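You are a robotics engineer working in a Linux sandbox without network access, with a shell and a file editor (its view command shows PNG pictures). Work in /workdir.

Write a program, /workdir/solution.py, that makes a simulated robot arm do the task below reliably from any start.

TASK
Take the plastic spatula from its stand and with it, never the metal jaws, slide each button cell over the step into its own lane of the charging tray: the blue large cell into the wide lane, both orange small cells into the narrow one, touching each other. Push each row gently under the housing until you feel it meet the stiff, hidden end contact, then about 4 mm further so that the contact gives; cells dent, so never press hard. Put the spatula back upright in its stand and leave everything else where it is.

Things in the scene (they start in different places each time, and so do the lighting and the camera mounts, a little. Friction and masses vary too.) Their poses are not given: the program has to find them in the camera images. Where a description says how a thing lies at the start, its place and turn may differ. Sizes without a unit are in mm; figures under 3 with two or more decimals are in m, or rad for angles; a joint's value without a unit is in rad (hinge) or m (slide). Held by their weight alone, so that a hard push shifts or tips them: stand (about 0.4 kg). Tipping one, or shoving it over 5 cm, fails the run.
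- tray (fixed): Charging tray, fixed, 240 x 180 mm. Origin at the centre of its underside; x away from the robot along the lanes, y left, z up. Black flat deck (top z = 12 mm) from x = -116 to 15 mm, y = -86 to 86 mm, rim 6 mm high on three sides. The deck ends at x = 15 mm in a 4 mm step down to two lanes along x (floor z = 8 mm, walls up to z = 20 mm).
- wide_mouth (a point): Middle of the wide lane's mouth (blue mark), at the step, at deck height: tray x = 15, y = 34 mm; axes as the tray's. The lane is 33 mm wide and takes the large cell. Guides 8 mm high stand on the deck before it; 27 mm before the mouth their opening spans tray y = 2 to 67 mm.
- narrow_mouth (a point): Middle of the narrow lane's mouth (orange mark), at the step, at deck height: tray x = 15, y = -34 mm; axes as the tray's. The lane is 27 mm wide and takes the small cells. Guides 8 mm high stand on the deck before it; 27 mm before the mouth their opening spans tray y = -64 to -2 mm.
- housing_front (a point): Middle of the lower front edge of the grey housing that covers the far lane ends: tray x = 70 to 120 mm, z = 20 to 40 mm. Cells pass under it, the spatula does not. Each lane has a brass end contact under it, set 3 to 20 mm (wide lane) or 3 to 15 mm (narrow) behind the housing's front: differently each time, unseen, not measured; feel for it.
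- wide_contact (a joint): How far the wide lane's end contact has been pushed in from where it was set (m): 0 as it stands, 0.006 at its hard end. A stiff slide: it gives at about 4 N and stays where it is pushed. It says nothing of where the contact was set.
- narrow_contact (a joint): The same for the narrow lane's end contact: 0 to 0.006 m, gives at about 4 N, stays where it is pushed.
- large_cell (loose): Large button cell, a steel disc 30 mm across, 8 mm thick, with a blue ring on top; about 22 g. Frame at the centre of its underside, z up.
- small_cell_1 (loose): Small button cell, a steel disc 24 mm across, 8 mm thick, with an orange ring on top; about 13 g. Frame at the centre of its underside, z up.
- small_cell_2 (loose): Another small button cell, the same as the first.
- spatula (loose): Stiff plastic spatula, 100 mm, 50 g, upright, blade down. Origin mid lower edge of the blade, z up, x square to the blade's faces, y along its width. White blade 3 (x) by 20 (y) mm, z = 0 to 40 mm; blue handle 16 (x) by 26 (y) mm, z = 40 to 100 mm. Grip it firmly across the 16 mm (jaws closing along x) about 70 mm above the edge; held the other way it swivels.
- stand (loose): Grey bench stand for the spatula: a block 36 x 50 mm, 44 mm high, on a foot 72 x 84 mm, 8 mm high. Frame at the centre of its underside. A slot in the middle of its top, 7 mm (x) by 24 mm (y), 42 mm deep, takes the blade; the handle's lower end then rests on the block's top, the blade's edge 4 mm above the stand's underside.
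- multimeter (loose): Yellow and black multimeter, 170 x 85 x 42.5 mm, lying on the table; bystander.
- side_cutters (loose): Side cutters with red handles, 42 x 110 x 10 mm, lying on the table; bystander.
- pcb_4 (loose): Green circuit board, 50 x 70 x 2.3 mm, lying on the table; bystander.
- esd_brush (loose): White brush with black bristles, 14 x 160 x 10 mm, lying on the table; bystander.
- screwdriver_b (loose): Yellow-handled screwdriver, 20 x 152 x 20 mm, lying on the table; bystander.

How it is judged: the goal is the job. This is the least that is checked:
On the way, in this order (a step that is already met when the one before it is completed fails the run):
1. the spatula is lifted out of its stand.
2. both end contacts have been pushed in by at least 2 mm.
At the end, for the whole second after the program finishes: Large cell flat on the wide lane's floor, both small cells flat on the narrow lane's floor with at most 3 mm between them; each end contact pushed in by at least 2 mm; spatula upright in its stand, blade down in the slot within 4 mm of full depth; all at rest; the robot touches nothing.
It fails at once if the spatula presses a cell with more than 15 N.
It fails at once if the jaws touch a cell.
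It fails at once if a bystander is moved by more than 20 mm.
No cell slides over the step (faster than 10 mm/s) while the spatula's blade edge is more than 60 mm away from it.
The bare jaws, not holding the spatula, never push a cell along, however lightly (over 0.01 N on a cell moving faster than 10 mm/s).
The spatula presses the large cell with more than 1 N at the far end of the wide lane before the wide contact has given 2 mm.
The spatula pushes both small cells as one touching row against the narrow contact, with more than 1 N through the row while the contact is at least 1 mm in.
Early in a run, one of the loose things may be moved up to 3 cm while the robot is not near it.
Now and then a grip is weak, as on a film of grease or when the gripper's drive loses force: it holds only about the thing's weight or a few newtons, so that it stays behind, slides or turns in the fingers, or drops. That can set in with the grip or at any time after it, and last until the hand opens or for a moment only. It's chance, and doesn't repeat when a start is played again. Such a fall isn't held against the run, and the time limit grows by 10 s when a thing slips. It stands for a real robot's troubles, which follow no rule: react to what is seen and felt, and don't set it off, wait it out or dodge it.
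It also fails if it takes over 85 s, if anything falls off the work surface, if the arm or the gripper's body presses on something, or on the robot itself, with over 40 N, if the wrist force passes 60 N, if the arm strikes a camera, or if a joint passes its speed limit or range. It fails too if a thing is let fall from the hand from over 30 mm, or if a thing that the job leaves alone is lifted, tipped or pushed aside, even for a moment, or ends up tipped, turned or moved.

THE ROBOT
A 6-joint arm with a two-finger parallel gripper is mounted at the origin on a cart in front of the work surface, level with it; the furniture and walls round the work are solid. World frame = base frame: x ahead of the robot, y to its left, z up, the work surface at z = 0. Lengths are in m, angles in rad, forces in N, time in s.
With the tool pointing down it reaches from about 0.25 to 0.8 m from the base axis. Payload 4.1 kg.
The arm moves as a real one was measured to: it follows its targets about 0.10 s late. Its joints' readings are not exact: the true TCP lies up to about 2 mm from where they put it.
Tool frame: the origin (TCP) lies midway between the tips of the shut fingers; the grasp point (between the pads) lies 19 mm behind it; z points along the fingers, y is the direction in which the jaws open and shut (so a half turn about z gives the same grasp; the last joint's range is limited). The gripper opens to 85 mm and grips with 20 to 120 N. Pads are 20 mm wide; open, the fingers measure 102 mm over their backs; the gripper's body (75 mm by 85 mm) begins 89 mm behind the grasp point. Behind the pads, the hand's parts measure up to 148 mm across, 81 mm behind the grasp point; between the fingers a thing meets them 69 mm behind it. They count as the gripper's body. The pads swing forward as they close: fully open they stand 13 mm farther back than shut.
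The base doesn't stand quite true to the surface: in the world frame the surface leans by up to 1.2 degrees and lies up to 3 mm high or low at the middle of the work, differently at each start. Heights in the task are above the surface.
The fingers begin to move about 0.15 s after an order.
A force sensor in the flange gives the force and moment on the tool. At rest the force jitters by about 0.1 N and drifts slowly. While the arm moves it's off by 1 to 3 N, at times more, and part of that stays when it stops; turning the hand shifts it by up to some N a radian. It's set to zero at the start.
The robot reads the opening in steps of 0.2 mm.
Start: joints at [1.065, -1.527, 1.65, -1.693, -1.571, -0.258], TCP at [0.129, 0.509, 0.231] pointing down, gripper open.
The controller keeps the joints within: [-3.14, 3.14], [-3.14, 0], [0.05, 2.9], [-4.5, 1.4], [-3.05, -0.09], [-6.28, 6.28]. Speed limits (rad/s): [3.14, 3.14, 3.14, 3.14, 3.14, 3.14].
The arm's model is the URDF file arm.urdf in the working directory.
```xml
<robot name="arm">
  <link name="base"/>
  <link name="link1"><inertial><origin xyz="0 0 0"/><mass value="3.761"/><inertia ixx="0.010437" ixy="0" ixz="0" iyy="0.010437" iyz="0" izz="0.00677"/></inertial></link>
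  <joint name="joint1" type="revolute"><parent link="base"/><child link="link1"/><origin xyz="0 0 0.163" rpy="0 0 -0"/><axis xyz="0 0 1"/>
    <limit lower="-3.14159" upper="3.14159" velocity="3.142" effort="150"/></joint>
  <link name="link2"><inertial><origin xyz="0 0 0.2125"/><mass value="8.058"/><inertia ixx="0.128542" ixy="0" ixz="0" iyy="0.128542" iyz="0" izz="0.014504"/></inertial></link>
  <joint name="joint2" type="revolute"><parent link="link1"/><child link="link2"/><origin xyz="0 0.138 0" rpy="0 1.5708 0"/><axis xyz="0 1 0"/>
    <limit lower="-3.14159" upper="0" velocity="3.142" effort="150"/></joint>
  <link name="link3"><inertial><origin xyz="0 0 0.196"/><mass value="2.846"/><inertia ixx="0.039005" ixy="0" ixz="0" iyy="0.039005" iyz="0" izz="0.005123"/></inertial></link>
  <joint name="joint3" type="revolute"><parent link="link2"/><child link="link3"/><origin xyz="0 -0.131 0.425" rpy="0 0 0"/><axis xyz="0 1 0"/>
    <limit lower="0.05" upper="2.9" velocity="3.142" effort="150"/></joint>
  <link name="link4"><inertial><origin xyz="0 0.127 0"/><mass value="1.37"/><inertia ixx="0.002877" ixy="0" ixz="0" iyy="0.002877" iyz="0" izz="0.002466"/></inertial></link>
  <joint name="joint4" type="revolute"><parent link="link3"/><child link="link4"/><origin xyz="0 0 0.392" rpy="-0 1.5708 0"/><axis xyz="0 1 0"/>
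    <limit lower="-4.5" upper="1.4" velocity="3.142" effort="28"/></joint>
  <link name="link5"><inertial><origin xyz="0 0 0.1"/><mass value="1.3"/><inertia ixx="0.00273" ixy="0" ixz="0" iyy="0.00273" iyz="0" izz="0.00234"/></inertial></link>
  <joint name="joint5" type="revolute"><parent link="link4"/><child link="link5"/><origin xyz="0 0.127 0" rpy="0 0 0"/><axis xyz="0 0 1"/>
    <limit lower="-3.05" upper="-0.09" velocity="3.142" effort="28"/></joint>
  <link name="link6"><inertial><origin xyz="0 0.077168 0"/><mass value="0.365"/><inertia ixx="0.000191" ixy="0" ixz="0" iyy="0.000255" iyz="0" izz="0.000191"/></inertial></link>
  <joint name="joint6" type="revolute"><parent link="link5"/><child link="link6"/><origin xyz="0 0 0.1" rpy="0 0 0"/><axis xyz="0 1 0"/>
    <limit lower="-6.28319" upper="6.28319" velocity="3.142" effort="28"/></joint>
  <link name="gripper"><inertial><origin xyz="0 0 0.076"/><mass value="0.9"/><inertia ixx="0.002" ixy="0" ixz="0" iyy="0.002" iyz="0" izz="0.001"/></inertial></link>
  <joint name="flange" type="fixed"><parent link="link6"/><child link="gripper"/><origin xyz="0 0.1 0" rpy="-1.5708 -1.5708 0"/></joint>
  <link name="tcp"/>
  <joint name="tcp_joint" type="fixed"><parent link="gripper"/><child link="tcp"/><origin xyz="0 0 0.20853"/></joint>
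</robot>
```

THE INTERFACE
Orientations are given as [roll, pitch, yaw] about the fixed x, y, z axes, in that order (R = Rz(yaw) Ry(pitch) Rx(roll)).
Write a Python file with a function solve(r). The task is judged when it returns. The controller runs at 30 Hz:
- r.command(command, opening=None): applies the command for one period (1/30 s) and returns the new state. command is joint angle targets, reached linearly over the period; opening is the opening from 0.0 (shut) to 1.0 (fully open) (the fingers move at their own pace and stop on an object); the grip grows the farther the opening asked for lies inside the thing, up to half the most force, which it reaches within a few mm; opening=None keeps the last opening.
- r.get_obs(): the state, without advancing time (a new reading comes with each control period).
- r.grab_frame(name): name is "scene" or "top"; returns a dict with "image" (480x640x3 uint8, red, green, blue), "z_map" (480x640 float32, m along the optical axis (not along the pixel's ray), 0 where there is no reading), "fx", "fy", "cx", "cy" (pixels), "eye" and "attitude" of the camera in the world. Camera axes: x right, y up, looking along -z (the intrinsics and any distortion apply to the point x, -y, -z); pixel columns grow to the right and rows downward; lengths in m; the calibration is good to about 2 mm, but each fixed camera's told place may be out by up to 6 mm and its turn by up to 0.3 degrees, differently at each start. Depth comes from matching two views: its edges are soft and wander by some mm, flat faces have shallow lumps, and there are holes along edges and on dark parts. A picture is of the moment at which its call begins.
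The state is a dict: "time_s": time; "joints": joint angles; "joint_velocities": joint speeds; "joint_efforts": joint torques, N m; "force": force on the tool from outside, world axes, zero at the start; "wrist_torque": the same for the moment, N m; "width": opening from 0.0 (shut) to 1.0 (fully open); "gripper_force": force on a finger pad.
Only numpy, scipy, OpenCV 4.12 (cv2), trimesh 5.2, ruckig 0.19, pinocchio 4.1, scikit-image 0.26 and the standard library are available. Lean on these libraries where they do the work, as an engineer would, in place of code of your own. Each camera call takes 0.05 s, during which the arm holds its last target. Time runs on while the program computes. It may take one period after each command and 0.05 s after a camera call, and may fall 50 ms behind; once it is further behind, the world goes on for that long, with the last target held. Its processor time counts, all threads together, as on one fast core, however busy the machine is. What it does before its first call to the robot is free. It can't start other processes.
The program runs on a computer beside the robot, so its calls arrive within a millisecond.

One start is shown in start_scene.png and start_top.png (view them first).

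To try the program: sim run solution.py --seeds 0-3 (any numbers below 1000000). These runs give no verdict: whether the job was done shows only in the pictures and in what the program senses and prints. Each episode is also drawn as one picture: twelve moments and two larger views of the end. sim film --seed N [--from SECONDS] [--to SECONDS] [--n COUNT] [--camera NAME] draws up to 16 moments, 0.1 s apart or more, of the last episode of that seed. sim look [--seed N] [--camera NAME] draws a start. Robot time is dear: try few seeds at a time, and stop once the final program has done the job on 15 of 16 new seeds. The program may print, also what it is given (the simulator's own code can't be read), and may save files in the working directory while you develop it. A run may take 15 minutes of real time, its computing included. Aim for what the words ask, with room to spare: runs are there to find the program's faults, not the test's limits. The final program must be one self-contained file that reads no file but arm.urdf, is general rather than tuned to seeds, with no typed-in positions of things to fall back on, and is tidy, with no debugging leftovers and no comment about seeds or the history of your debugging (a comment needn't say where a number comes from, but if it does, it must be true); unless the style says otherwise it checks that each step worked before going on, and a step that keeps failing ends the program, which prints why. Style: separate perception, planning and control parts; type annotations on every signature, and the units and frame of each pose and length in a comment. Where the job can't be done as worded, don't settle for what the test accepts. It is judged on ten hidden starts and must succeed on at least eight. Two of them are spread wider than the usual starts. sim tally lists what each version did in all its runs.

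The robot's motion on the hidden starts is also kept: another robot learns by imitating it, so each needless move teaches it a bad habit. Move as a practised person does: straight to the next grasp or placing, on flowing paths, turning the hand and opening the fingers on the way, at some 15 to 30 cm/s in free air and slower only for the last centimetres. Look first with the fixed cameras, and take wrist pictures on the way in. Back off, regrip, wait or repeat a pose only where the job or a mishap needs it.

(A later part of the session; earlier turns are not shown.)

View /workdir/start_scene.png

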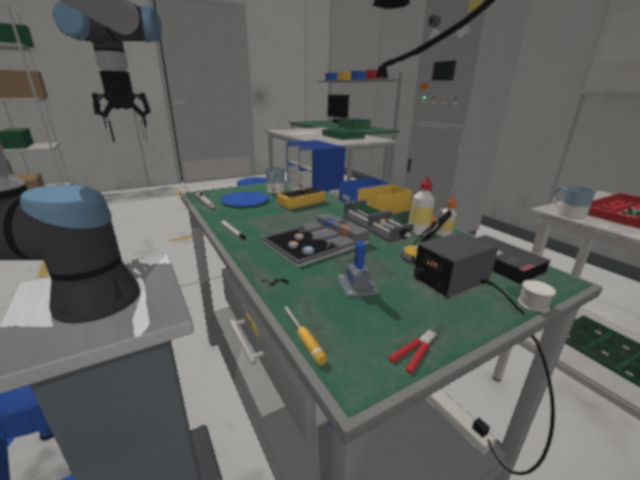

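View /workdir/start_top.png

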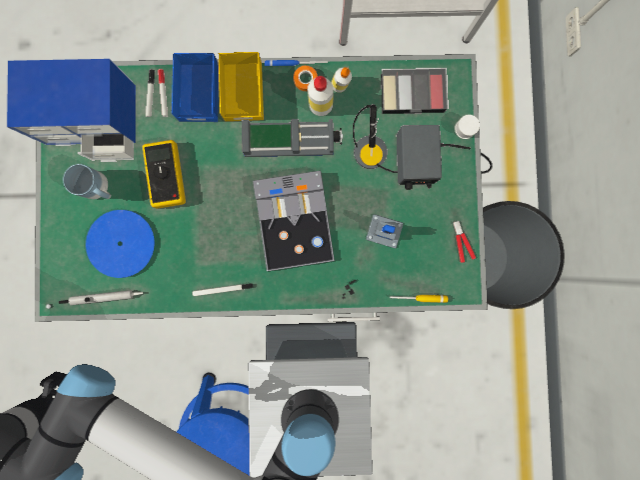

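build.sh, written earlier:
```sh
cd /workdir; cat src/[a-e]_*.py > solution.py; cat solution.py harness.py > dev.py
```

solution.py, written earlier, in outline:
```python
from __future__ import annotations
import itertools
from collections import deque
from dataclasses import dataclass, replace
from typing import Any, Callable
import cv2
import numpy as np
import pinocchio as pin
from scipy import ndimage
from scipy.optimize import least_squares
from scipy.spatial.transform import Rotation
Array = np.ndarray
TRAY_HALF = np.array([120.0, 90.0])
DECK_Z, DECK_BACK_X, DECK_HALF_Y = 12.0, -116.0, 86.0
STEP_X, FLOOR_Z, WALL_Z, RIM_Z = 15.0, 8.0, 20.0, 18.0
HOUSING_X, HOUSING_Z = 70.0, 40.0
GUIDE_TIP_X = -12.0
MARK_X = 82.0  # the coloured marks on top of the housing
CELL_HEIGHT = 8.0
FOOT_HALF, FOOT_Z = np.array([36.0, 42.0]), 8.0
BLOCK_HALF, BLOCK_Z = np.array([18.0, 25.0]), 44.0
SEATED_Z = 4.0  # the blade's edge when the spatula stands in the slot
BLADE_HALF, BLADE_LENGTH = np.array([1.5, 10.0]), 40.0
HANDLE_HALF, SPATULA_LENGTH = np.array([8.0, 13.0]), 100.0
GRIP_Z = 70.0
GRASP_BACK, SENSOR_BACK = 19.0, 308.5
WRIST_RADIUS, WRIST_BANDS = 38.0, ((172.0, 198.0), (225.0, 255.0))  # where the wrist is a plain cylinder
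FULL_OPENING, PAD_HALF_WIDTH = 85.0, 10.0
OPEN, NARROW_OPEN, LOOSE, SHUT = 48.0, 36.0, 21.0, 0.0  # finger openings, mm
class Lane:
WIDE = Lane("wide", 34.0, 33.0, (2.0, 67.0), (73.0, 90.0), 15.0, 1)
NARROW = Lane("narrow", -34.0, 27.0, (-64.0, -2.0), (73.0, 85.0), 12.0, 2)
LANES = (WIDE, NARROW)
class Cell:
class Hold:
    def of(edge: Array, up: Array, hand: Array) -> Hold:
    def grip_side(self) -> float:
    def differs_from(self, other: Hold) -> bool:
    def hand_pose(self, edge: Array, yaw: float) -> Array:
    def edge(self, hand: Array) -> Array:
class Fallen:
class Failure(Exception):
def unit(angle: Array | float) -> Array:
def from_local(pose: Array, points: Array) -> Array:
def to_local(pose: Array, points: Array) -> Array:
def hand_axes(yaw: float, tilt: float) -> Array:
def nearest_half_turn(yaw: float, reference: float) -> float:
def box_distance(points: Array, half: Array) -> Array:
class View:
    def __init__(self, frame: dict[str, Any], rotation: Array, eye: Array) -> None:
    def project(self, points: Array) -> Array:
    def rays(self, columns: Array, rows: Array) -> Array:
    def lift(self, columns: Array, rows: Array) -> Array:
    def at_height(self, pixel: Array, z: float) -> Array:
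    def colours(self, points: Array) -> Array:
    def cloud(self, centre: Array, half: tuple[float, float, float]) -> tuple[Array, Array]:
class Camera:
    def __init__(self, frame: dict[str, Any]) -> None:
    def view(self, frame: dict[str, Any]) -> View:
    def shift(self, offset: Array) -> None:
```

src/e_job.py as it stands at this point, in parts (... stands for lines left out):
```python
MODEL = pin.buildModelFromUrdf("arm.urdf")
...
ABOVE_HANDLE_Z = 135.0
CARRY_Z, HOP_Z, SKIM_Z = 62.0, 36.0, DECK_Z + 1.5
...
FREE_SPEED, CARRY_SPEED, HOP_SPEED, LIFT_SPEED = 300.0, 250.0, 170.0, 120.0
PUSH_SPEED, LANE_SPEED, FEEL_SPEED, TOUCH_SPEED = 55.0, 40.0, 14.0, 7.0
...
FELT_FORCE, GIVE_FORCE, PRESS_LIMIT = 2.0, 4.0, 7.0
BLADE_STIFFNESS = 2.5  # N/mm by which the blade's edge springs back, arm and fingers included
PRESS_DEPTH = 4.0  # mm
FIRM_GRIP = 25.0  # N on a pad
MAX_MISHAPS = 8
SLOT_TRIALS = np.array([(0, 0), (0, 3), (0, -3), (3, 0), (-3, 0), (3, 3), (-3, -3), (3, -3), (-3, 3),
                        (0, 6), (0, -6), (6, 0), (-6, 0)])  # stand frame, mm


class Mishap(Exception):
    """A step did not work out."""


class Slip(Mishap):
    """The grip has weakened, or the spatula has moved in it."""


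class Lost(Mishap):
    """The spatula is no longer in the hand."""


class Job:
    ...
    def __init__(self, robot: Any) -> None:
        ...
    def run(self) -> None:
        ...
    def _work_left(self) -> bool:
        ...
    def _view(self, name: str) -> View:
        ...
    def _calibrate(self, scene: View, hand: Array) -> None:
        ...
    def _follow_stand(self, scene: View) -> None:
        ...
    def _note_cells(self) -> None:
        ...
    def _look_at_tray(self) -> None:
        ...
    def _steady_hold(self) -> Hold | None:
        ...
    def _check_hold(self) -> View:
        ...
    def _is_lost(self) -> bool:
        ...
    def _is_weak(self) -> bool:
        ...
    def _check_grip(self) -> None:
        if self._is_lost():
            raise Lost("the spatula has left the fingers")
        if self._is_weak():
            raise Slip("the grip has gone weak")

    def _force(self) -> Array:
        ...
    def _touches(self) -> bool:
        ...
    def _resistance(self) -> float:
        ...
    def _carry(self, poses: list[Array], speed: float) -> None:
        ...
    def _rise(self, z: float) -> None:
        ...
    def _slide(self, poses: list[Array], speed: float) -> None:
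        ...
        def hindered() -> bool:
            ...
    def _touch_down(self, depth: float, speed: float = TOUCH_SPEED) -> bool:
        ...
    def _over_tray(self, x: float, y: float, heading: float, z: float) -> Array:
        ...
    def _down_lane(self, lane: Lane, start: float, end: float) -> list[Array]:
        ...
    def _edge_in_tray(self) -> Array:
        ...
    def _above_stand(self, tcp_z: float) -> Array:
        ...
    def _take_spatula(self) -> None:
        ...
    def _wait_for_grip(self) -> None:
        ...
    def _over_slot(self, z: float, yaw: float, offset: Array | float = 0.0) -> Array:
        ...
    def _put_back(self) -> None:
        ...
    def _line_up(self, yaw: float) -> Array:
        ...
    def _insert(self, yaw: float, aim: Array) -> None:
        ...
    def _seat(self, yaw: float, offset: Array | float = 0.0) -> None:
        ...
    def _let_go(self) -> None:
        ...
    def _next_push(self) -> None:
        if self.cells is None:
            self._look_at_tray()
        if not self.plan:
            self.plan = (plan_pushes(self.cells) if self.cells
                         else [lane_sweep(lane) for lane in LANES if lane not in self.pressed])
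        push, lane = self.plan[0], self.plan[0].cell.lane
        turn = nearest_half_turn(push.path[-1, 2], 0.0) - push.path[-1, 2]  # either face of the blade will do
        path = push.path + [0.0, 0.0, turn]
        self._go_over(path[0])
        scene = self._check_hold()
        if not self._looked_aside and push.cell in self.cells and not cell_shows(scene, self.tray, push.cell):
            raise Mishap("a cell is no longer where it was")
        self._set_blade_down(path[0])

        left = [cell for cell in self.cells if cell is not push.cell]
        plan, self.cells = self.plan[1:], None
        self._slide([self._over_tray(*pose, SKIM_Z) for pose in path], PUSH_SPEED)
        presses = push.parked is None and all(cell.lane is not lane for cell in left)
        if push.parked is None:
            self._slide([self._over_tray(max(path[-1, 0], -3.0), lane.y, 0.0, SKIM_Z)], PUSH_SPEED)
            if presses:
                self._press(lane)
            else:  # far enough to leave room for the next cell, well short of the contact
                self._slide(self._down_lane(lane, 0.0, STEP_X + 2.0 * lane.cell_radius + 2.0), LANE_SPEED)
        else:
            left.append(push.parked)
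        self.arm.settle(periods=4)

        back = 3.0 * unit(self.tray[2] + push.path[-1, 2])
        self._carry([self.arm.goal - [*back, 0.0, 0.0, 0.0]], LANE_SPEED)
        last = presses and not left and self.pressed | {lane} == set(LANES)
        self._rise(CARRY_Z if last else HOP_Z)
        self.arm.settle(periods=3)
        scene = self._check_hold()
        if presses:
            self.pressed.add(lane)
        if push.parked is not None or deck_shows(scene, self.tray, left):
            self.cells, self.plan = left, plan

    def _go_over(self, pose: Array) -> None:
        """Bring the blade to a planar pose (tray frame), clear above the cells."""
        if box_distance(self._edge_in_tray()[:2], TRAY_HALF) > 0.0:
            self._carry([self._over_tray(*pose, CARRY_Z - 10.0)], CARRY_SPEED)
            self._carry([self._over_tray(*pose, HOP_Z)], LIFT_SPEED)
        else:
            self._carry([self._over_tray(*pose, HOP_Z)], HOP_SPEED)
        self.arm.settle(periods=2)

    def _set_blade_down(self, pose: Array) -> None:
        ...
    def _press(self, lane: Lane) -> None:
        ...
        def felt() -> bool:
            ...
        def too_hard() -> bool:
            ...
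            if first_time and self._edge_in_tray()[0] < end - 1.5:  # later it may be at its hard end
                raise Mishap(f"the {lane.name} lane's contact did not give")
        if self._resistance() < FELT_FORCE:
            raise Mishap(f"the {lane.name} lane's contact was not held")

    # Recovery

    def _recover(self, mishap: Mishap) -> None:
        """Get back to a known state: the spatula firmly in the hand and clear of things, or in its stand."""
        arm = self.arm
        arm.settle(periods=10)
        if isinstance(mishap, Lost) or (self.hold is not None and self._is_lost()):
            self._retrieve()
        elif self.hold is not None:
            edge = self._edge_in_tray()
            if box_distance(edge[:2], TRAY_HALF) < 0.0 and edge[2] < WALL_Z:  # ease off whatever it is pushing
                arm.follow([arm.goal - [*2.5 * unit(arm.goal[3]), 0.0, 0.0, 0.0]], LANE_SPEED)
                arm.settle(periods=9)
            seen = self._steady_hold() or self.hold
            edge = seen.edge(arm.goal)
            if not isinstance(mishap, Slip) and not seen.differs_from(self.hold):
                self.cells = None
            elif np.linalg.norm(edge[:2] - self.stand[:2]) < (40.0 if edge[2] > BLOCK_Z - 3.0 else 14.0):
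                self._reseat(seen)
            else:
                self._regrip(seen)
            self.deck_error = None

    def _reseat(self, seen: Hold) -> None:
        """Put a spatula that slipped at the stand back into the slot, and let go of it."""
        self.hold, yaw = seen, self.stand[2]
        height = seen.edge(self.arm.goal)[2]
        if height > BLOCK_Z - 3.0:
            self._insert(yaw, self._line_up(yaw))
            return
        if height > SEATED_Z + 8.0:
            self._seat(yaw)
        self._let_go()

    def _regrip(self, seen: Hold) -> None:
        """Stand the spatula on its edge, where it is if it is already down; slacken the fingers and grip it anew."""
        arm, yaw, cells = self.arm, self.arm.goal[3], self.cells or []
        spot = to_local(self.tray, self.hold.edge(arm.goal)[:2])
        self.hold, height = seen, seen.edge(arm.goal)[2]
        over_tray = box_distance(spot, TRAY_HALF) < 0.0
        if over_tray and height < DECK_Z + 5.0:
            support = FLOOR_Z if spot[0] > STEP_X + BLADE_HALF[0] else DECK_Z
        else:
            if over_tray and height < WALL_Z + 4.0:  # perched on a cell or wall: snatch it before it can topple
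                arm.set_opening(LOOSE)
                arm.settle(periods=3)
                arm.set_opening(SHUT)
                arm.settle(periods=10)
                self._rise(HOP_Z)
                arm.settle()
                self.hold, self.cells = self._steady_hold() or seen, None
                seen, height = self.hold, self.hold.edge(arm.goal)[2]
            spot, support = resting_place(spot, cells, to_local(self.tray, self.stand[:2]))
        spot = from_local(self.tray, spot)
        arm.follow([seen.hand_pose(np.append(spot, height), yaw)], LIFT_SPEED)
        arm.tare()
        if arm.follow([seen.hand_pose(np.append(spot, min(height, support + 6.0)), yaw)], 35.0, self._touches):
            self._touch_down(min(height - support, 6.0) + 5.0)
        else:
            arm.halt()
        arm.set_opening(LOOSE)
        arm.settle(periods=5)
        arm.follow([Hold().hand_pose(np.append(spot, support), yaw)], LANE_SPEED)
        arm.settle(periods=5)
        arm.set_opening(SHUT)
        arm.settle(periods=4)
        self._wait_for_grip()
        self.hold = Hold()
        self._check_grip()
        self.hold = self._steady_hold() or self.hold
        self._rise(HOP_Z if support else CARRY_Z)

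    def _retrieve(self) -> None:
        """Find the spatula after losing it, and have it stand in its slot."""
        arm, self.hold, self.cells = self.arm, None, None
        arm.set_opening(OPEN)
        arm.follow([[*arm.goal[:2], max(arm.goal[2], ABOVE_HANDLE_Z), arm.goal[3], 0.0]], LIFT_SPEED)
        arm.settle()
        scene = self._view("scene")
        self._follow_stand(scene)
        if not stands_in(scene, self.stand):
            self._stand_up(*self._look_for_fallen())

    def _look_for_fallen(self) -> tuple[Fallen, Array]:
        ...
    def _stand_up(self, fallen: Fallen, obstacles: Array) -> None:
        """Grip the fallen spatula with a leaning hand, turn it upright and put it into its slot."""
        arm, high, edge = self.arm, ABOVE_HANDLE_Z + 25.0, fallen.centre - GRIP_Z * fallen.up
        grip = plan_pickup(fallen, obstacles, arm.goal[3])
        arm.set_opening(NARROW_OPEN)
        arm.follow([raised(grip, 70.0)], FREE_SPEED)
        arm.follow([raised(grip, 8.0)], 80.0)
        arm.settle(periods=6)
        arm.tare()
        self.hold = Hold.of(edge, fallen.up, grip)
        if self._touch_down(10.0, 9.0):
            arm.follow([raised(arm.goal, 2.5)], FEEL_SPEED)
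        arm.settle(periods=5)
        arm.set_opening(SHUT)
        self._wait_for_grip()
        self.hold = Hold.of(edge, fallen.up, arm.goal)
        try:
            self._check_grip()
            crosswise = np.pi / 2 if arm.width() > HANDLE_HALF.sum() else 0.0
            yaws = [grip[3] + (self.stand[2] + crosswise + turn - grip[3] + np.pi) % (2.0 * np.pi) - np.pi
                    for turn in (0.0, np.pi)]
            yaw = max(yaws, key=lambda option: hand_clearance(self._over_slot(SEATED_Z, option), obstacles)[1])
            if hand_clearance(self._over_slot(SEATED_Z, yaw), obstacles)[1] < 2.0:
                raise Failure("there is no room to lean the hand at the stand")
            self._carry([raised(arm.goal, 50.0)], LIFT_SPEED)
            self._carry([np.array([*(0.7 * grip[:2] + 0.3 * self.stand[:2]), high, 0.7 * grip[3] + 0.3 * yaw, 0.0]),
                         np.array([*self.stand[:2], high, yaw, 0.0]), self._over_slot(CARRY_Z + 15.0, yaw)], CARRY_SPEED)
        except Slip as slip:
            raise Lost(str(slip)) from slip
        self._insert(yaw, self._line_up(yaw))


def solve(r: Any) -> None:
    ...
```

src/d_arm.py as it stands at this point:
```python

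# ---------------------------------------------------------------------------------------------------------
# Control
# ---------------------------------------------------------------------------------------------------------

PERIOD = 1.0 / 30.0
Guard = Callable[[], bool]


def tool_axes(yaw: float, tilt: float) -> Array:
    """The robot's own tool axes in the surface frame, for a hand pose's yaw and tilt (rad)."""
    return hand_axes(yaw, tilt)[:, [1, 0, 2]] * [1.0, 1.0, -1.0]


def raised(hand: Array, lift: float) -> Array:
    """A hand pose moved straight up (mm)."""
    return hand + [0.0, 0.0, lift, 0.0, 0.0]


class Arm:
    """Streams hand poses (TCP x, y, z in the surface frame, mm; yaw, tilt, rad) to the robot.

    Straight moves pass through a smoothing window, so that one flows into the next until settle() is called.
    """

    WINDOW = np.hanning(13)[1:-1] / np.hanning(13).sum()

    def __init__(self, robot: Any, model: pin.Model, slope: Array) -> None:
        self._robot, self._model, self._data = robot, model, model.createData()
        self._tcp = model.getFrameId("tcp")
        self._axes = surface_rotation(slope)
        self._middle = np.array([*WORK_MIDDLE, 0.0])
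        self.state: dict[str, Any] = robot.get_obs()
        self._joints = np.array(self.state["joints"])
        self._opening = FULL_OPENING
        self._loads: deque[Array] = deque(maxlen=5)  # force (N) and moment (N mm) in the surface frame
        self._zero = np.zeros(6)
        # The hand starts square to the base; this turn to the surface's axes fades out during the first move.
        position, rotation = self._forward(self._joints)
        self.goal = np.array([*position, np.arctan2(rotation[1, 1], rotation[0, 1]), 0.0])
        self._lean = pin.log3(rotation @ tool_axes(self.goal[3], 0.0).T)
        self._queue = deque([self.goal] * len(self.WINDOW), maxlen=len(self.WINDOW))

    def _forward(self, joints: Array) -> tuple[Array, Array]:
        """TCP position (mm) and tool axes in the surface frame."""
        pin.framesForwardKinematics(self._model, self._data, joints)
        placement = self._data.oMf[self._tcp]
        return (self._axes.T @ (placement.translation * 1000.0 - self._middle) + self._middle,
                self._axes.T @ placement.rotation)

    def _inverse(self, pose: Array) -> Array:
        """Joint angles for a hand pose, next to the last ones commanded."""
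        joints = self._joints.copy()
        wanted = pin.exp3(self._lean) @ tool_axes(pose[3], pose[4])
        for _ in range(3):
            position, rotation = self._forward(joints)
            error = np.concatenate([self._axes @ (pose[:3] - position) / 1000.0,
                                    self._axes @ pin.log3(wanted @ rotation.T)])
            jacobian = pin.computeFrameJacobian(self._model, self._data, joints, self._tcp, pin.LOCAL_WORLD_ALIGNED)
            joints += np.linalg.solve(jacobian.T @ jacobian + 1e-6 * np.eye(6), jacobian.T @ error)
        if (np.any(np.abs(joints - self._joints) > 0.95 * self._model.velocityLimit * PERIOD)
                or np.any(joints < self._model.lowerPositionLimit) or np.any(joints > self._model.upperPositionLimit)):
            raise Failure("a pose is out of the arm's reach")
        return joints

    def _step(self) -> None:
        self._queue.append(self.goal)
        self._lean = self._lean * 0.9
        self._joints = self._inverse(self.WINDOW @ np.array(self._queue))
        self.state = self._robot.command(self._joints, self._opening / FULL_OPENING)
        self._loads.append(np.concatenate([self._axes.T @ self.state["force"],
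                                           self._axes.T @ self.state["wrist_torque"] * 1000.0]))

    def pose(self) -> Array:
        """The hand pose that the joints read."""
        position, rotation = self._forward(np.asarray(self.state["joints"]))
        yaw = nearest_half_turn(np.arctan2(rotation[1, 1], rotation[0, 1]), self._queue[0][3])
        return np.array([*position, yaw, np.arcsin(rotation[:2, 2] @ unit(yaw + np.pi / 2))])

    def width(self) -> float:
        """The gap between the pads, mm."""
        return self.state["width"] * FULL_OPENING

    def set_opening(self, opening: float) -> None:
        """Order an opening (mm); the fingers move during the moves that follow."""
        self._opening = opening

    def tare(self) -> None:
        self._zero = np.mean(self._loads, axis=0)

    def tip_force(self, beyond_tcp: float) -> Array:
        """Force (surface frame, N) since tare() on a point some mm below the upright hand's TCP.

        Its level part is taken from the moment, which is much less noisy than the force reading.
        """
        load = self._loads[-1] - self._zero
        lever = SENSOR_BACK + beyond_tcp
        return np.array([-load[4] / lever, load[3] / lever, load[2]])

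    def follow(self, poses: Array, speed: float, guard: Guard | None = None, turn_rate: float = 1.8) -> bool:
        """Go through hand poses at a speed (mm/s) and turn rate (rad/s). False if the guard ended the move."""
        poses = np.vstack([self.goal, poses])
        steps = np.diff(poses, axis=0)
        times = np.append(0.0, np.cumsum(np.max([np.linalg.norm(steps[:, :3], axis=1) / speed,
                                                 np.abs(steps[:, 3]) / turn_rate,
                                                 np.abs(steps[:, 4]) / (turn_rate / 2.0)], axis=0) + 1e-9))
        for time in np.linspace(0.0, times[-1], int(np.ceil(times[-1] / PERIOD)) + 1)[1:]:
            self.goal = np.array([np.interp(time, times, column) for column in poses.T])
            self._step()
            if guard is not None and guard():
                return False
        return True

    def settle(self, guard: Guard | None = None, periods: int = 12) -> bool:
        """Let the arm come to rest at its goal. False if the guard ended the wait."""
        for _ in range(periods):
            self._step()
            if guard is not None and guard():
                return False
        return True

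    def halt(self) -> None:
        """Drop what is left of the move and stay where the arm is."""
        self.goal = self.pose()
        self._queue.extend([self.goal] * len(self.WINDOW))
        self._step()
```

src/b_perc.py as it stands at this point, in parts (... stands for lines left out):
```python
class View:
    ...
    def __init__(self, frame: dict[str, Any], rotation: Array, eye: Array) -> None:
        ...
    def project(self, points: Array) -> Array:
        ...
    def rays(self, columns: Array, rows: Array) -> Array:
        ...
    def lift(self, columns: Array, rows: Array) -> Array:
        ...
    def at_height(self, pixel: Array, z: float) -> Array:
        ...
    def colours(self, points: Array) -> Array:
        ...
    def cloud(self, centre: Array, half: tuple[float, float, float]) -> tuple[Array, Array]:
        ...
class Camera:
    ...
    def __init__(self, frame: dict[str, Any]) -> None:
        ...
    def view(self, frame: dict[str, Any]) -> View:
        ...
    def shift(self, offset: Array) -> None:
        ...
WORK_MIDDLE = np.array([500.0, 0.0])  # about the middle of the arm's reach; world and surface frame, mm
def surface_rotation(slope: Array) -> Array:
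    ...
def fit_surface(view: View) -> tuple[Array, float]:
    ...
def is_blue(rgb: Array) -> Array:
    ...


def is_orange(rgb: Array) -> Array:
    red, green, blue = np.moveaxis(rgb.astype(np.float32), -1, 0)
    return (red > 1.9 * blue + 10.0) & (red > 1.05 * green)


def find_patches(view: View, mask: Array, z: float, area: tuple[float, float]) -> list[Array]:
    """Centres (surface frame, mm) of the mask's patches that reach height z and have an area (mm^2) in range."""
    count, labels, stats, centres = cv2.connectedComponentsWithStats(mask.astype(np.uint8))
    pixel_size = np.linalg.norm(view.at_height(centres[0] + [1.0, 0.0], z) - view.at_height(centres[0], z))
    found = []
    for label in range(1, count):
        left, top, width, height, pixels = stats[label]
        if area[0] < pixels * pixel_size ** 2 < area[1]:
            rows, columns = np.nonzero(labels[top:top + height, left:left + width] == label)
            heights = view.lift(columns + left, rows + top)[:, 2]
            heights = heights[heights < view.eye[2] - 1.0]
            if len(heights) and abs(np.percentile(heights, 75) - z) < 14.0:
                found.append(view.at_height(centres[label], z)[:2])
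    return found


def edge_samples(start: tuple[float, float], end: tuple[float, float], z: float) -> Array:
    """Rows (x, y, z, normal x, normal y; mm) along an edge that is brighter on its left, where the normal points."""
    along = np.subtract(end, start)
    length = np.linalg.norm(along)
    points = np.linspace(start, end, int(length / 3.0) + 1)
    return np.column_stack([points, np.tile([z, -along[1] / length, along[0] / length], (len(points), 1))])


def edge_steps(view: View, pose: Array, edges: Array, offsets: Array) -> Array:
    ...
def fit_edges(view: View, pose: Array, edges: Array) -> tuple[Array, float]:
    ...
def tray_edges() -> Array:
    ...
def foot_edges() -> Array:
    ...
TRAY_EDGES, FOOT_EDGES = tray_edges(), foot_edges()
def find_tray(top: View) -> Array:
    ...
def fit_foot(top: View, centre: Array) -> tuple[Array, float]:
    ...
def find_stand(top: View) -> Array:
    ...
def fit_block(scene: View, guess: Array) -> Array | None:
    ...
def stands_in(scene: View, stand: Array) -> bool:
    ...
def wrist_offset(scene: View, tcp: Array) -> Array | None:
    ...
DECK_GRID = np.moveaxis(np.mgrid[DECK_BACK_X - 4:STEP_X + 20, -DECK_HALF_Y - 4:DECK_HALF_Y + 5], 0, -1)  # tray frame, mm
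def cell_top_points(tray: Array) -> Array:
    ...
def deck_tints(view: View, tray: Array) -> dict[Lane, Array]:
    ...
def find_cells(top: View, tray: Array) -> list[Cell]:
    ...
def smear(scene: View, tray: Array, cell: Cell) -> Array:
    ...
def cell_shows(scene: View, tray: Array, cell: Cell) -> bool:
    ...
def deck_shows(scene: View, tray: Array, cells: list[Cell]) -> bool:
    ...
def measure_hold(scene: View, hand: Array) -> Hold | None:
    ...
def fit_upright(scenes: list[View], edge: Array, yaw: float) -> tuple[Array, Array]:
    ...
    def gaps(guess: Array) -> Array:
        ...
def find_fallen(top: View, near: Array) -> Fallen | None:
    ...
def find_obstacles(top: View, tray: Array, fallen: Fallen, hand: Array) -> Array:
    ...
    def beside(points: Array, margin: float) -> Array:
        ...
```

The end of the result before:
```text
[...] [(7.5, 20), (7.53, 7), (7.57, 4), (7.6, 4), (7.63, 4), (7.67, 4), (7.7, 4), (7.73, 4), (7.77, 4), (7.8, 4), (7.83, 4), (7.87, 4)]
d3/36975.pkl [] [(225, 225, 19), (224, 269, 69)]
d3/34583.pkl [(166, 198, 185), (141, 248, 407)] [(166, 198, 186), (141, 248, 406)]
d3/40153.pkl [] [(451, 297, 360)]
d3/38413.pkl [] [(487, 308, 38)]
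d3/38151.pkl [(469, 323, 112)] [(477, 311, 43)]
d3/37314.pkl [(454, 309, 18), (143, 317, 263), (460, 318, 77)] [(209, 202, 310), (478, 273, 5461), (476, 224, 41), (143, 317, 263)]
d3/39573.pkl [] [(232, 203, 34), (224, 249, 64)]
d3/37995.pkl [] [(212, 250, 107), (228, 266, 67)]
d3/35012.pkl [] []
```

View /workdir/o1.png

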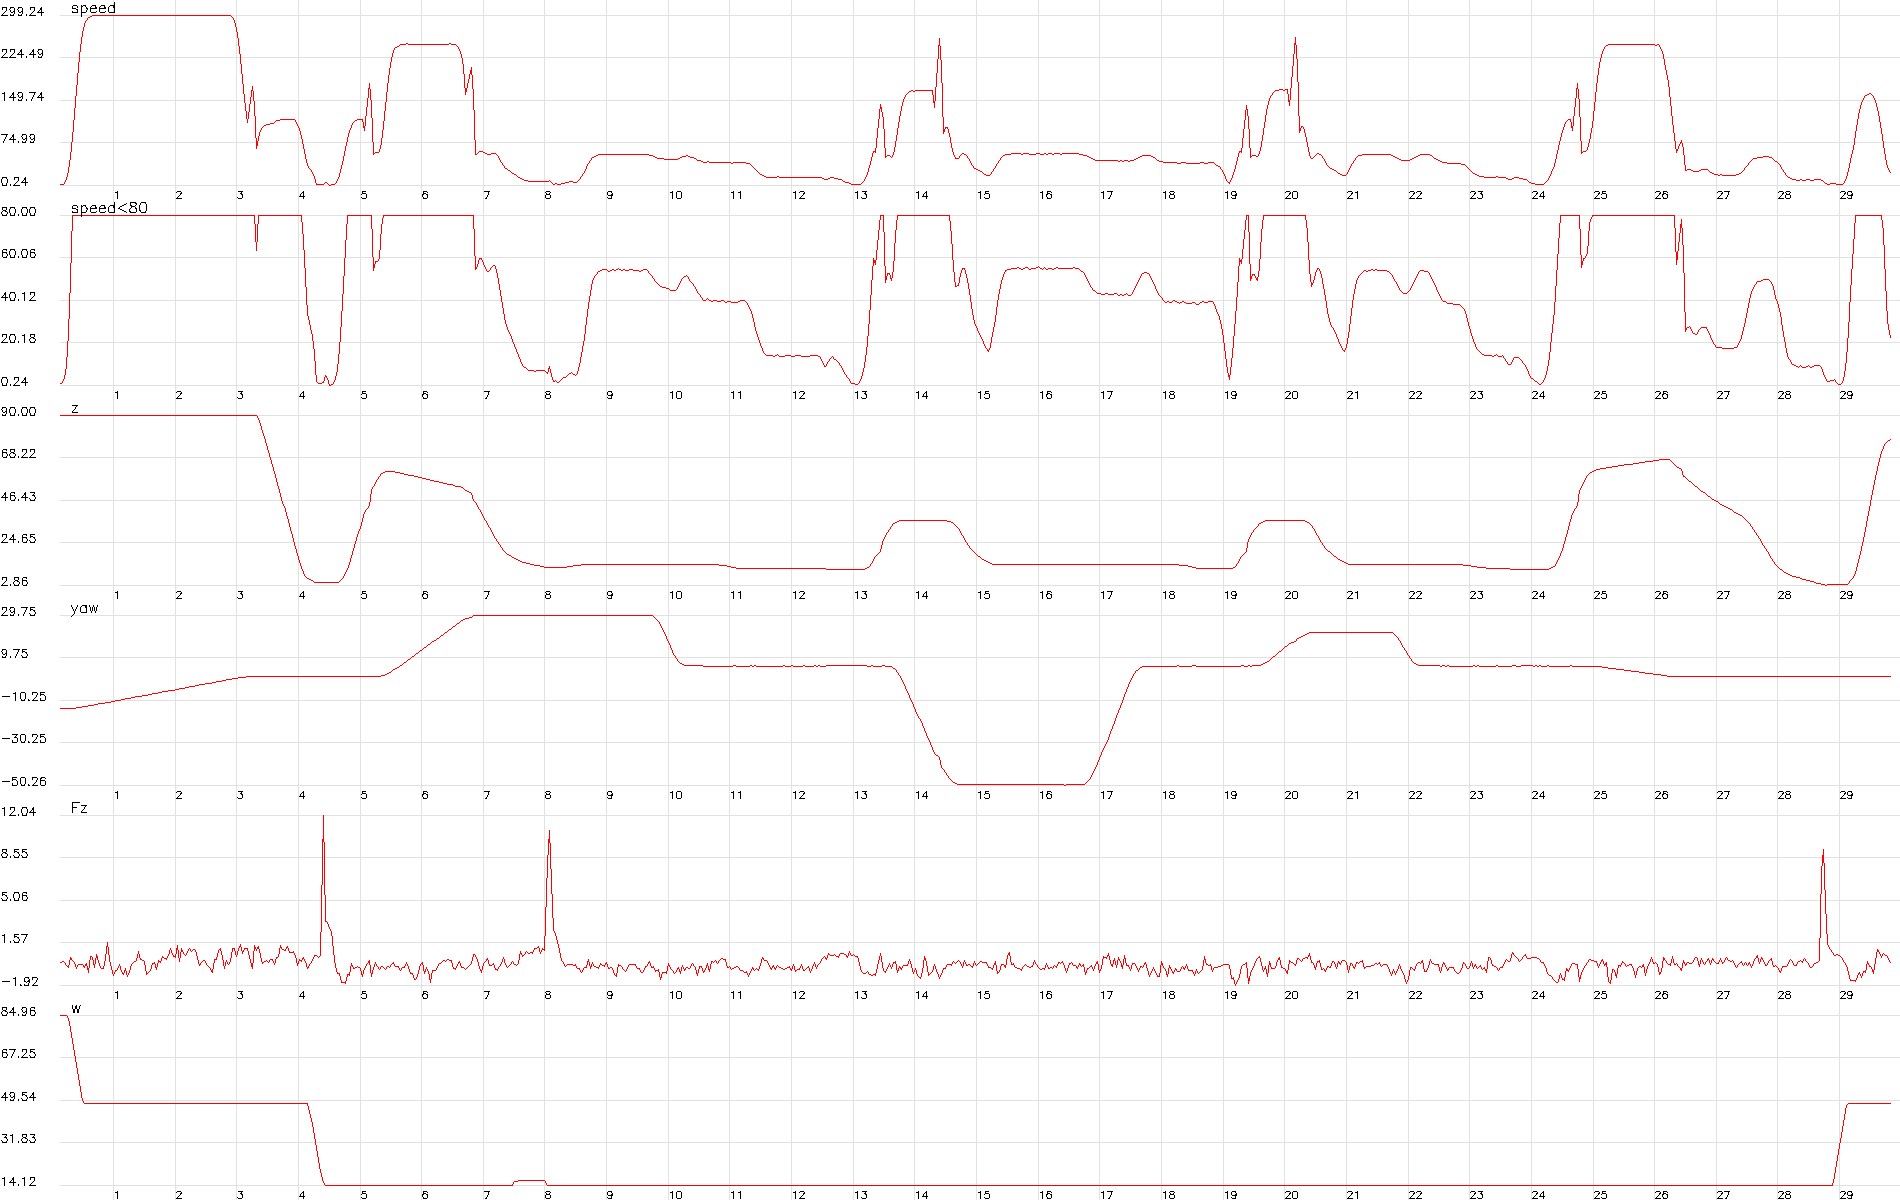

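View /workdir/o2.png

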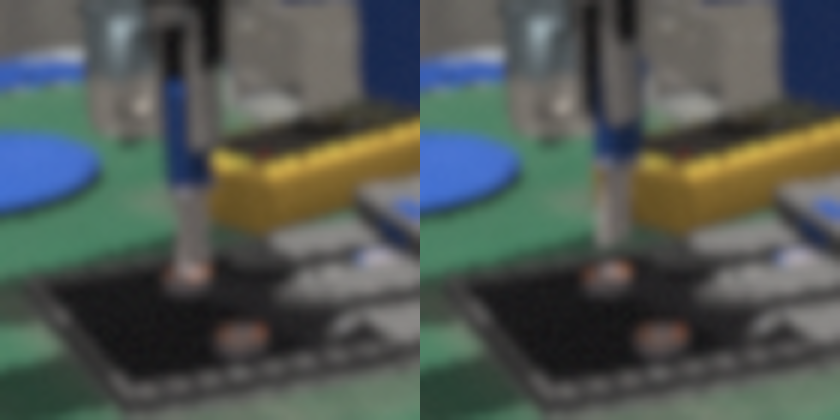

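```bash
cd /workdir; cat > v.py <<'E'
import sys,pickle,numpy as np,cv2,glob,time
from solution import *
np.set_printoptions(precision=1,suppress=True,linewidth=200)
A=[];B=[]
for fn in glob.glob('d3/*'):
    if '37314' in fn: continue
    log,fr,info=pickle.load(open(fn,'rb'));cs=Camera.__new__(Camera);cs.__dict__=info['cs']
    t=np.array([l[0]['time_s'] for l in log]);P=np.array([l[1] for l in log]);row=[]
    for n,tt,p,f in fr[2:-2]:
        if n!='scene':continue
        i=np.searchsorted(t,tt-1e-6);v=(P[i,:2]-P[i-1,:2])*30;w=wrist_offset(cs.view(f),p[:3]);row.append((v.round().tolist(),w.round(1).tolist()))
        if np.linalg.norm(v)>80 and tt>5:A.append(v);B.append(w)
    print(row[0],row[1],row[-2],row[-1])
A=np.array(A);B=np.array(B);print('latency',np.polyfit(A[:,0],B[:,0],1)*1e3,np.polyfit(A[:,1],B[:,1],1)*1e3)
E
python v.py
```

```text
([48.0, -100.0], [0.0, -0.0]) ([1.0, -1.0], [0.2, 0.2]) ([-13.0, -59.0], [0.2, 0.1]) ([-0.0, 0.0], [-0.1, 0.5])
([49.0, -98.0], [-0.0, 0.0]) ([1.0, 0.0], [0.2, 0.3]) ([-15.0, -60.0], [-0.2, 0.1]) ([-0.0, 1.0], [0.2, -0.0])
([54.0, -97.0], [-0.0, -0.0]) ([-0.0, -1.0], [0.1, 0.2]) ([-10.0, -59.0], [0.6, -0.0]) ([-2.0, 1.0], [0.1, -0.1])
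([45.0, -101.0], [0.0, -0.0]) ([-0.0, -0.0], [-0.8, 0.0]) ([-15.0, -59.0], [-0.5, -0.1]) ([-1.0, 0.0], [-0.5, 0.1])
([46.0, -99.0], [-0.0, 0.0]) ([-0.0, -1.0], [0.4, -0.4]) ([-8.0, -60.0], [0.2, -0.1]) ([-1.0, 1.0], [0.2, -0.2])
([50.0, -99.0], [-0.0, 0.0]) ([-1.0, -1.0], [-0.0, 0.3]) ([-10.0, -59.0], [-0.1, 0.3]) ([-2.0, 0.0], [0.2, -0.0])
([48.0, -99.0], [0.0, 0.0]) ([0.0, -0.0], [-0.1, -0.5]) ([-17.0, -58.0], [-0.2, -0.4]) ([-1.0, 1.0], [-0.3, 0.1])
([48.0, -99.0], [-0.0, 0.0]) ([0.0, 0.0], [-0.3, 0.1]) ([-20.0, -56.0], [-0.2, -0.0]) ([-1.0, 2.0], [-0.3, 0.1])
latency [  -2.4 -852.1] [  -0.4 -800.3]
```

```bash
cd /workdir; python - <<'E'
def rep(a,b):
    global s
    assert s.count(a)==1,(s.count(a),a); s=s.replace(a,b)
p='src/e_job.py';s=open(p).read()
rep('''class Slip(Mishap):
    """The grip has weakened, or the spatula has moved in it."""
''','''class Weak(Mishap):
    """The force on the pads has fallen."""


class Slip(Mishap):
    """The spatula moves in the fingers."""
''')
rep('raise Slip("the grip has gone weak")','raise Weak("the grip has gone weak")')
rep('''        except Slip as slip:
            raise Lost(str(slip)) from slip''','''        except Weak as weak:
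            raise Lost(str(weak)) from weak''')
a=s.index("    def _recover");b=s.index("    def _reseat")
s=s[:a]+'''    def _recover(self, mishap: Mishap) -> None:
        """Get back to a known state: the spatula firmly in the hand, or in its stand."""
        arm = self.arm
        arm.settle(periods=10)
        if isinstance(mishap, Lost) or (self.hold is not None and self._is_lost()):
            self._retrieve()
            return
        if self.hold is None:
            return
        edge = self._edge_in_tray()
        if box_distance(edge[:2], TRAY_HALF) < 0.0 and edge[2] < WALL_Z:  # ease off whatever it is pushing
            arm.follow([arm.goal - [*2.5 * unit(arm.goal[3]), 0.0, 0.0, 0.0]], LANE_SPEED)
            arm.settle(periods=9)
        seen = self._steady_hold() or self.hold
        edge = seen.edge(arm.goal)
        self.deck_error = None
        if isinstance(mishap, Slip) or self._is_weak() or seen.differs_from(self.hold):
            if np.linalg.norm(edge[:2] - self.stand[:2]) < (40.0 if edge[2] > BLOCK_Z - 3.0 else 14.0):
                self._reseat(seen)
            else:
                self._regrip(seen)
        elif not isinstance(mishap, Weak):
            self.cells = None

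'''+s[b:]
a=s.index("    def _regrip");b=s.index("    def _retrieve")
s=s[:a]+'''    def _regrip(self, seen: Hold) -> None:
        """Stand the spatula on its edge, where it is if it is already down; slacken the fingers and grip it anew."""
        arm, cells = self.arm, self.cells or []
        spot = to_local(self.tray, self.hold.edge(arm.goal)[:2])
        self.hold, height = seen, seen.edge(arm.goal)[2]
        over_tray = box_distance(spot, TRAY_HALF) < 0.0
        if over_tray and height < DECK_Z + 5.0:
            support = FLOOR_Z if spot[0] > STEP_X + BLADE_HALF[0] else DECK_Z
        else:
            if over_tray and height < WALL_Z + 4.0:
                self._snatch()
            spot, support = resting_place(spot, cells, to_local(self.tray, self.stand[:2]))
        spot, yaw, height = from_local(self.tray, spot), arm.goal[3], self.hold.edge(arm.goal)[2]
        arm.follow([self.hold.hand_pose(np.append(spot, height), yaw)], LIFT_SPEED)
        arm.tare()
        if arm.follow([self.hold.hand_pose(np.append(spot, min(height, support + 6.0)), yaw)], 35.0, self._touches):
            self._touch_down(min(height - support, 6.0) + 5.0)
        else:
            arm.halt()
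        arm.set_opening(LOOSE)
        arm.settle(periods=5)
        arm.follow([Hold().hand_pose(np.append(spot, support), yaw)], LANE_SPEED)
        arm.settle(periods=5)
        arm.set_opening(SHUT)
        arm.settle(periods=4)
        self._wait_for_grip()
        self.hold = Hold()
        self._check_grip()
        self.hold = self._steady_hold() or self.hold
        self._rise(HOP_Z if support else CARRY_Z)

    def _snatch(self) -> None:
        """Renew the grip on a spatula perched on a cell or a wall before it can topple, lift it and see how it sits."""
        arm, self.cells = self.arm, None
        arm.set_opening(LOOSE)
        arm.settle(periods=2)
        arm.set_opening(SHUT)
        arm.settle(periods=10)
        self._rise(HOP_Z + 10.0)
        self._carry([np.array([*arm.goal[:3], self.tray[2], arm.goal[4]])], LIFT_SPEED)
        arm.settle()
        self.hold = self._steady_hold() or self.hold

'''+s[b:]
rep('''        if self.cells is None:
            self._look_at_tray()
''','''        if self.cells is None:
            self._look_at_tray()
            if not self._work_left():
                return
''') if False else None
rep('''        """Bring the blade to a planar pose (tray frame), clear above the cells."""
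''','''        """Bring the blade to a planar pose (tray frame), clear above the cells."""
        self._rise(HOP_Z)
''')
open(p,'w').write(s)
p='src/d_arm.py';s=open(p).read()
rep('''        if (np.any(np.abs(joints - self._joints) > 0.95 * self._model.velocityLimit * PERIOD)
                or np.any(joints < self._model.lowerPositionLimit) or np.any(joints > self._model.upperPositionLimit)):
''','''        if (np.abs(error).max() > 1e-3 or np.any(joints < self._model.lowerPositionLimit)
                or np.any(joints > self._model.upperPositionLimit)):
''')
rep('''        self._joints = self._inverse(self.WINDOW @ np.array(self._queue))
        self.state = self._robot.command(self._joints, self._opening / FULL_OPENING)
''','''        joints = self._inverse(self.WINDOW @ np.array(self._queue))
        periods = int(np.max(np.abs(joints - self._joints) / (0.85 * self._model.velocityLimit * PERIOD))) + 1
        for self._joints in np.linspace(self._joints, joints, periods + 1)[1:]:
            self.state = self._robot.command(self._joints, self._opening / FULL_OPENING)
'''.replace("for self._joints in np","for target in np").replace("command(self._joints,","command(target,")+"        self._joints = joints\n")
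open(p,'w').write(s)
p='src/b_perc.py';s=open(p).read()
a=s.index("def find_patches");b=s.index("def edge_samples")
s=s[:a]+'''def find_patches(view: View, mask: Array, z: float, area: tuple[float, float]) -> list[Array]:
    """Centres (surface frame, mm) of the mask's patches that lie at height z and have an area (mm^2) in range."""
    rows, columns = np.nonzero(mask)
    heights = np.zeros(mask.shape)
    heights[rows, columns] = view.lift(columns, rows)[:, 2]
    count, labels, stats, centres = cv2.connectedComponentsWithStats((heights > z / 2.0).astype(np.uint8))
    pixel_size = np.linalg.norm(view.at_height(centres[0] + [1.0, 0.0], z) - view.at_height(centres[0], z))
    found = []
    for label in range(1, count):
        left, top, width, height, pixels = stats[label]
        if area[0] < pixels * pixel_size ** 2 < area[1]:
            box = np.s_[top:top + height, left:left + width]
            readings = heights[box][(labels[box] == label) & (view.depth[box] > 0.0)]
            if len(readings) and abs(np.percentile(readings, 75) - z) < 14.0:
                found.append(view.at_height(centres[label], z)[:2])
    return found


'''+s[b:]
open(p,'w').write(s)
E
sh build.sh; cat > v.py <<'E'
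import numpy as np, pickle, glob,time
from solution import *
rng=np.random.default_rng(0);bad=0;worst=np.zeros(3);n=0
fs=[pickle.load(open(f,'rb'))['top'][0] for f in glob.glob('data/*')]+[pickle.load(open(f,'rb'))[1][0][3] for f in glob.glob('d3/*')]
for f in fs:
    c=Camera(f);T=c.view(f);tr=find_tray(T);st=find_stand(T);ce=find_cells(T,tr)
    for k in range(8):
        g=dict(f,image=np.clip(f['image']*rng.uniform(.5,1.35)*rng.uniform(.85,1.15,3)+rng.normal(0,2,(480,640,3)),0,255).astype(np.uint8));T=c.view(g);n+=1
        try:
            a=find_tray(T);b=find_stand(T);d=find_cells(T,a);assert len(d)==3
            worst=np.maximum(worst,[np.abs((a-tr)*[1,1,57]).max(),np.abs((b-st)*[1,1,57]).max(),max(min(np.linalg.norm(x.xy-y.xy) for y in ce) for x in d)])
        except Exception as e: bad+=1;print(repr(e),g['image'][200:300,200:400].mean((0,1)))
print(n,bad,worst)
E
OMP_NUM_THREADS=1 python v.py; awk 'length>120{print FILENAME": "FNR}' src/*.py
echo '{37314:(13.6,99,16.05,False),39671:(6.0,.5,15.8,False),41842:(20.0,99,15.8,False),40011:(9.3,.5,15.8,False),-38469:[0,28,0]}' > fault.txt; sim run dev.py --seeds 0,1,5,6,7
```

```text
Failure('the tray was not found') [ 99.16595 180.3976  134.23765]
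136 1 [0.2272264  0.26335014 0.31345938]
src/b_perc.py: 251
src/c_plan.py: 192
src/e_job.py: 376
src/e_job.py: 557
seed 0: ran (36.31 s, 0.06 s of it while the program computed)
  peaks (forces smoothed over 0.04 s; joint_speed as a share of its limit): {'wrist_N': 7.1, 'joint_speed': 0.43}
  printed:
    tray [535.1 192.2 -12.6] stand [ 489.1 -143.3    7.6] cells [-51.3  45.9] [-58.4   2.5] [-81.5 -46.6]
    FAULT (6.0, 0.5, 15.8, False)
    6.2 s: the grip has gone weak
    DONE
    stand moved [0. 0. 0.] cells moved [0. 0. 0.]
    [{'lat': 0.4, 'z': 1.1, 'touch': 0}, 'wide: gives at 56.3 by 4.2 Fmax 4.3', 'narrow: gives at 36.0 by 4.3 Fmax 4.3'] deck 1.2543138313247866 min grip 0.0
    5s:1/49/1 7s:-1/51/-1 7s:1/51/-0 7s:1/53/0 10s:-2/51/-0 10s:-2/47/1 10s:-1/52/-2 11s:-1/50/3 17s:-3/54/2 18s:1/52/4 22s:-1/53/1 23s:-1/49/3 29s:-2/54/-2 30s:-1/50/3
    d3/39671.pkl
seed 1: ran (40.88 s)
  peaks (forces smoothed over 0.04 s; joint_speed as a share of its limit): {'wrist_N': 7.02, 'joint_speed': 0.56}
  printed:
    tray [498.7 137.4  11.3] stand [ 446.3 -229.    -0.7] cells [-79.8 -45.7] [-50.8  -1. ] [-53.4  51.6]
    FAULT (20.0, 99, 15.8, False)
    20.3 s: the grip has gone weak
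    24.1 s: the grip has gone weak
    DONE
    stand moved [0. 0. 0.] cells moved [0. 0. 0.]
    [{'lat': 0.4, 'z': 1.2, 'touch': 0}, 'wide: gives at 48.0 by 4.2 Fmax 4.2', 'narrow: gives at 29.9 by 4.1 Fmax 4.2'] deck 0.7299998061993875 min grip 0.0
    5s:0/50/1 7s:-2/49/-1 12s:0/49/1 13s:- 19s:-0/46/2 20s:-3/48/1 21s:-1/51/3 21s:-1/50/4 21s:-1/49/2 23s:-2/50/-3 23s:-0/47/-3 23s:-0/50/-5 24s:-1/49/-0 24s:-1/73/5 24s:-0/70/3 24s:-1/71/-0 27s:-0/51/-2 27s:1/51/-1 27s:0/50/-2 27s:1/50/-0 34s:1/52/6 36s:2/52/2
    d3/41842.pkl
seed 5: ran (41.78 s)
  peaks (forces smoothed over 0.04 s; joint_speed as a share of its limit): {'wrist_N': 7.41, 'joint_speed': 0.59}
  printed:
    tray [539.9 158.1  -5.7] stand [ 463.7 -205.3   17.1] cells [-65.5  -5.6] [-43.1  47.4] [-48.3 -47.6]
    FAULT (13.6, 99, 16.05, False)
    13.9 s: the grip has gone weak
    DONE
    stand moved [0. 0. 0.] cells moved [0. 0. 0.]
    [{'lat': 0.6, 'z': 0.7, 'touch': 0}, 'wide: gives at 43.3 by 4.1 Fmax 4.4', 'narrow: gives at 29.4 by 4.3 Fmax 4.4'] deck 0.3053541521331624 min grip 0.0
    5s:0/52/3 7s:1/50/2 13s:-2/51/-1 14s:-3/51/-7 14s:-5/66/5 14s:-4/65/-0 14s:-4/63/4 16s:3/74/-6 16s:2/70/-0 16s:2/73/-2 20s:-8/51/2 20s:-7/51/-4 20s:-7/51/-1 23s:-5/53/-1 29s:-4/51/0 29s:-5/50/-0 34s:-5/52/4 36s:-2/51/0 36s:-2/50/-1 36s:-2/52/-0 36s:-2/51/-1
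    d3/37314.pkl
seed 6: ran (37.75 s)
  peaks (forces smoothed over 0.04 s; joint_speed as a share of its limit): {'wrist_N': 7.63, 'joint_speed': 0.43}
  printed:
    tray [511.4 198.2  -3.2] stand [471.  -93.1 -14.2] cells [-75.8 -43.5] [-78.3  54. ] [-56.5  -2.2]
    FAULT (9.3, 0.5, 15.8, False)
    9.5 s: the grip has gone weak
    DONE
    stand moved [0. 0. 0.] cells moved [0. 0. 0.]
    [{'lat': 0.4, 'z': 1.6, 'touch': 0}, 'wide: gives at 60.0 by 4.1 Fmax 4.2', 'narrow: gives at 33.1 by 4.1 Fmax 4.2'] deck 0.5340515677611251 min grip 4.270683601498604
    5s:0/50/-0 6s:-2/51/-0 10s:-2/53/-3 10s:-1/50/-5 10s:-2/53/-1 13s:-0/50/1 16s:-1/54/3 17s:2/52/1 24s:-1/50/2 25s:-3/51/-5 31s:-0/49/1 33s:1/52/1
    d3/40011.pkl
seed 7: ran (32.03 s)
  peaks (forces smoothed over 0.04 s; joint_speed as a share of its limit): {'wrist_N': 7.21, 'joint_speed': 0.42}
  printed:
    tray [491.4  92.4  -6.8] stand [ 433.8 -317.3  -20.7] cells [-46.3  42.8] [-79.5   3.9] [-61.9 -50.4]
    DONE
    stand moved [-0.2  0.2  2.3] cells moved [0. 0. 0.]
    [{'lat': 0.4, 'z': 2.2, 'touch': 0}, 'wide: gives at 49.7 by 4.1 Fmax 4.3', 'narrow: gives at 37.2 by 4.0 Fmax 4.3'] deck -0.43550372303655394 min grip 59.86496865749359
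    5s:-0/51/-0 8s:-2/51/2 14s:-2/51/4 15s:-2/52/-0 19s:-2/51/3 20s:-2/52/2 25s:-3/49/5 27s:0/51/-1
    d3/38469.pkl
seed 0 drawn, picture: /workdir/pics/film_50_0.png
seed 1 drawn, picture: /workdir/pics/film_50_1.png
seed 5 drawn, picture: /workdir/pics/film_50_5.png
seed 6 drawn, picture: /workdir/pics/film_50_6.png
seed 7 drawn, picture: /workdir/pics/film_50_7.png
5 run
```

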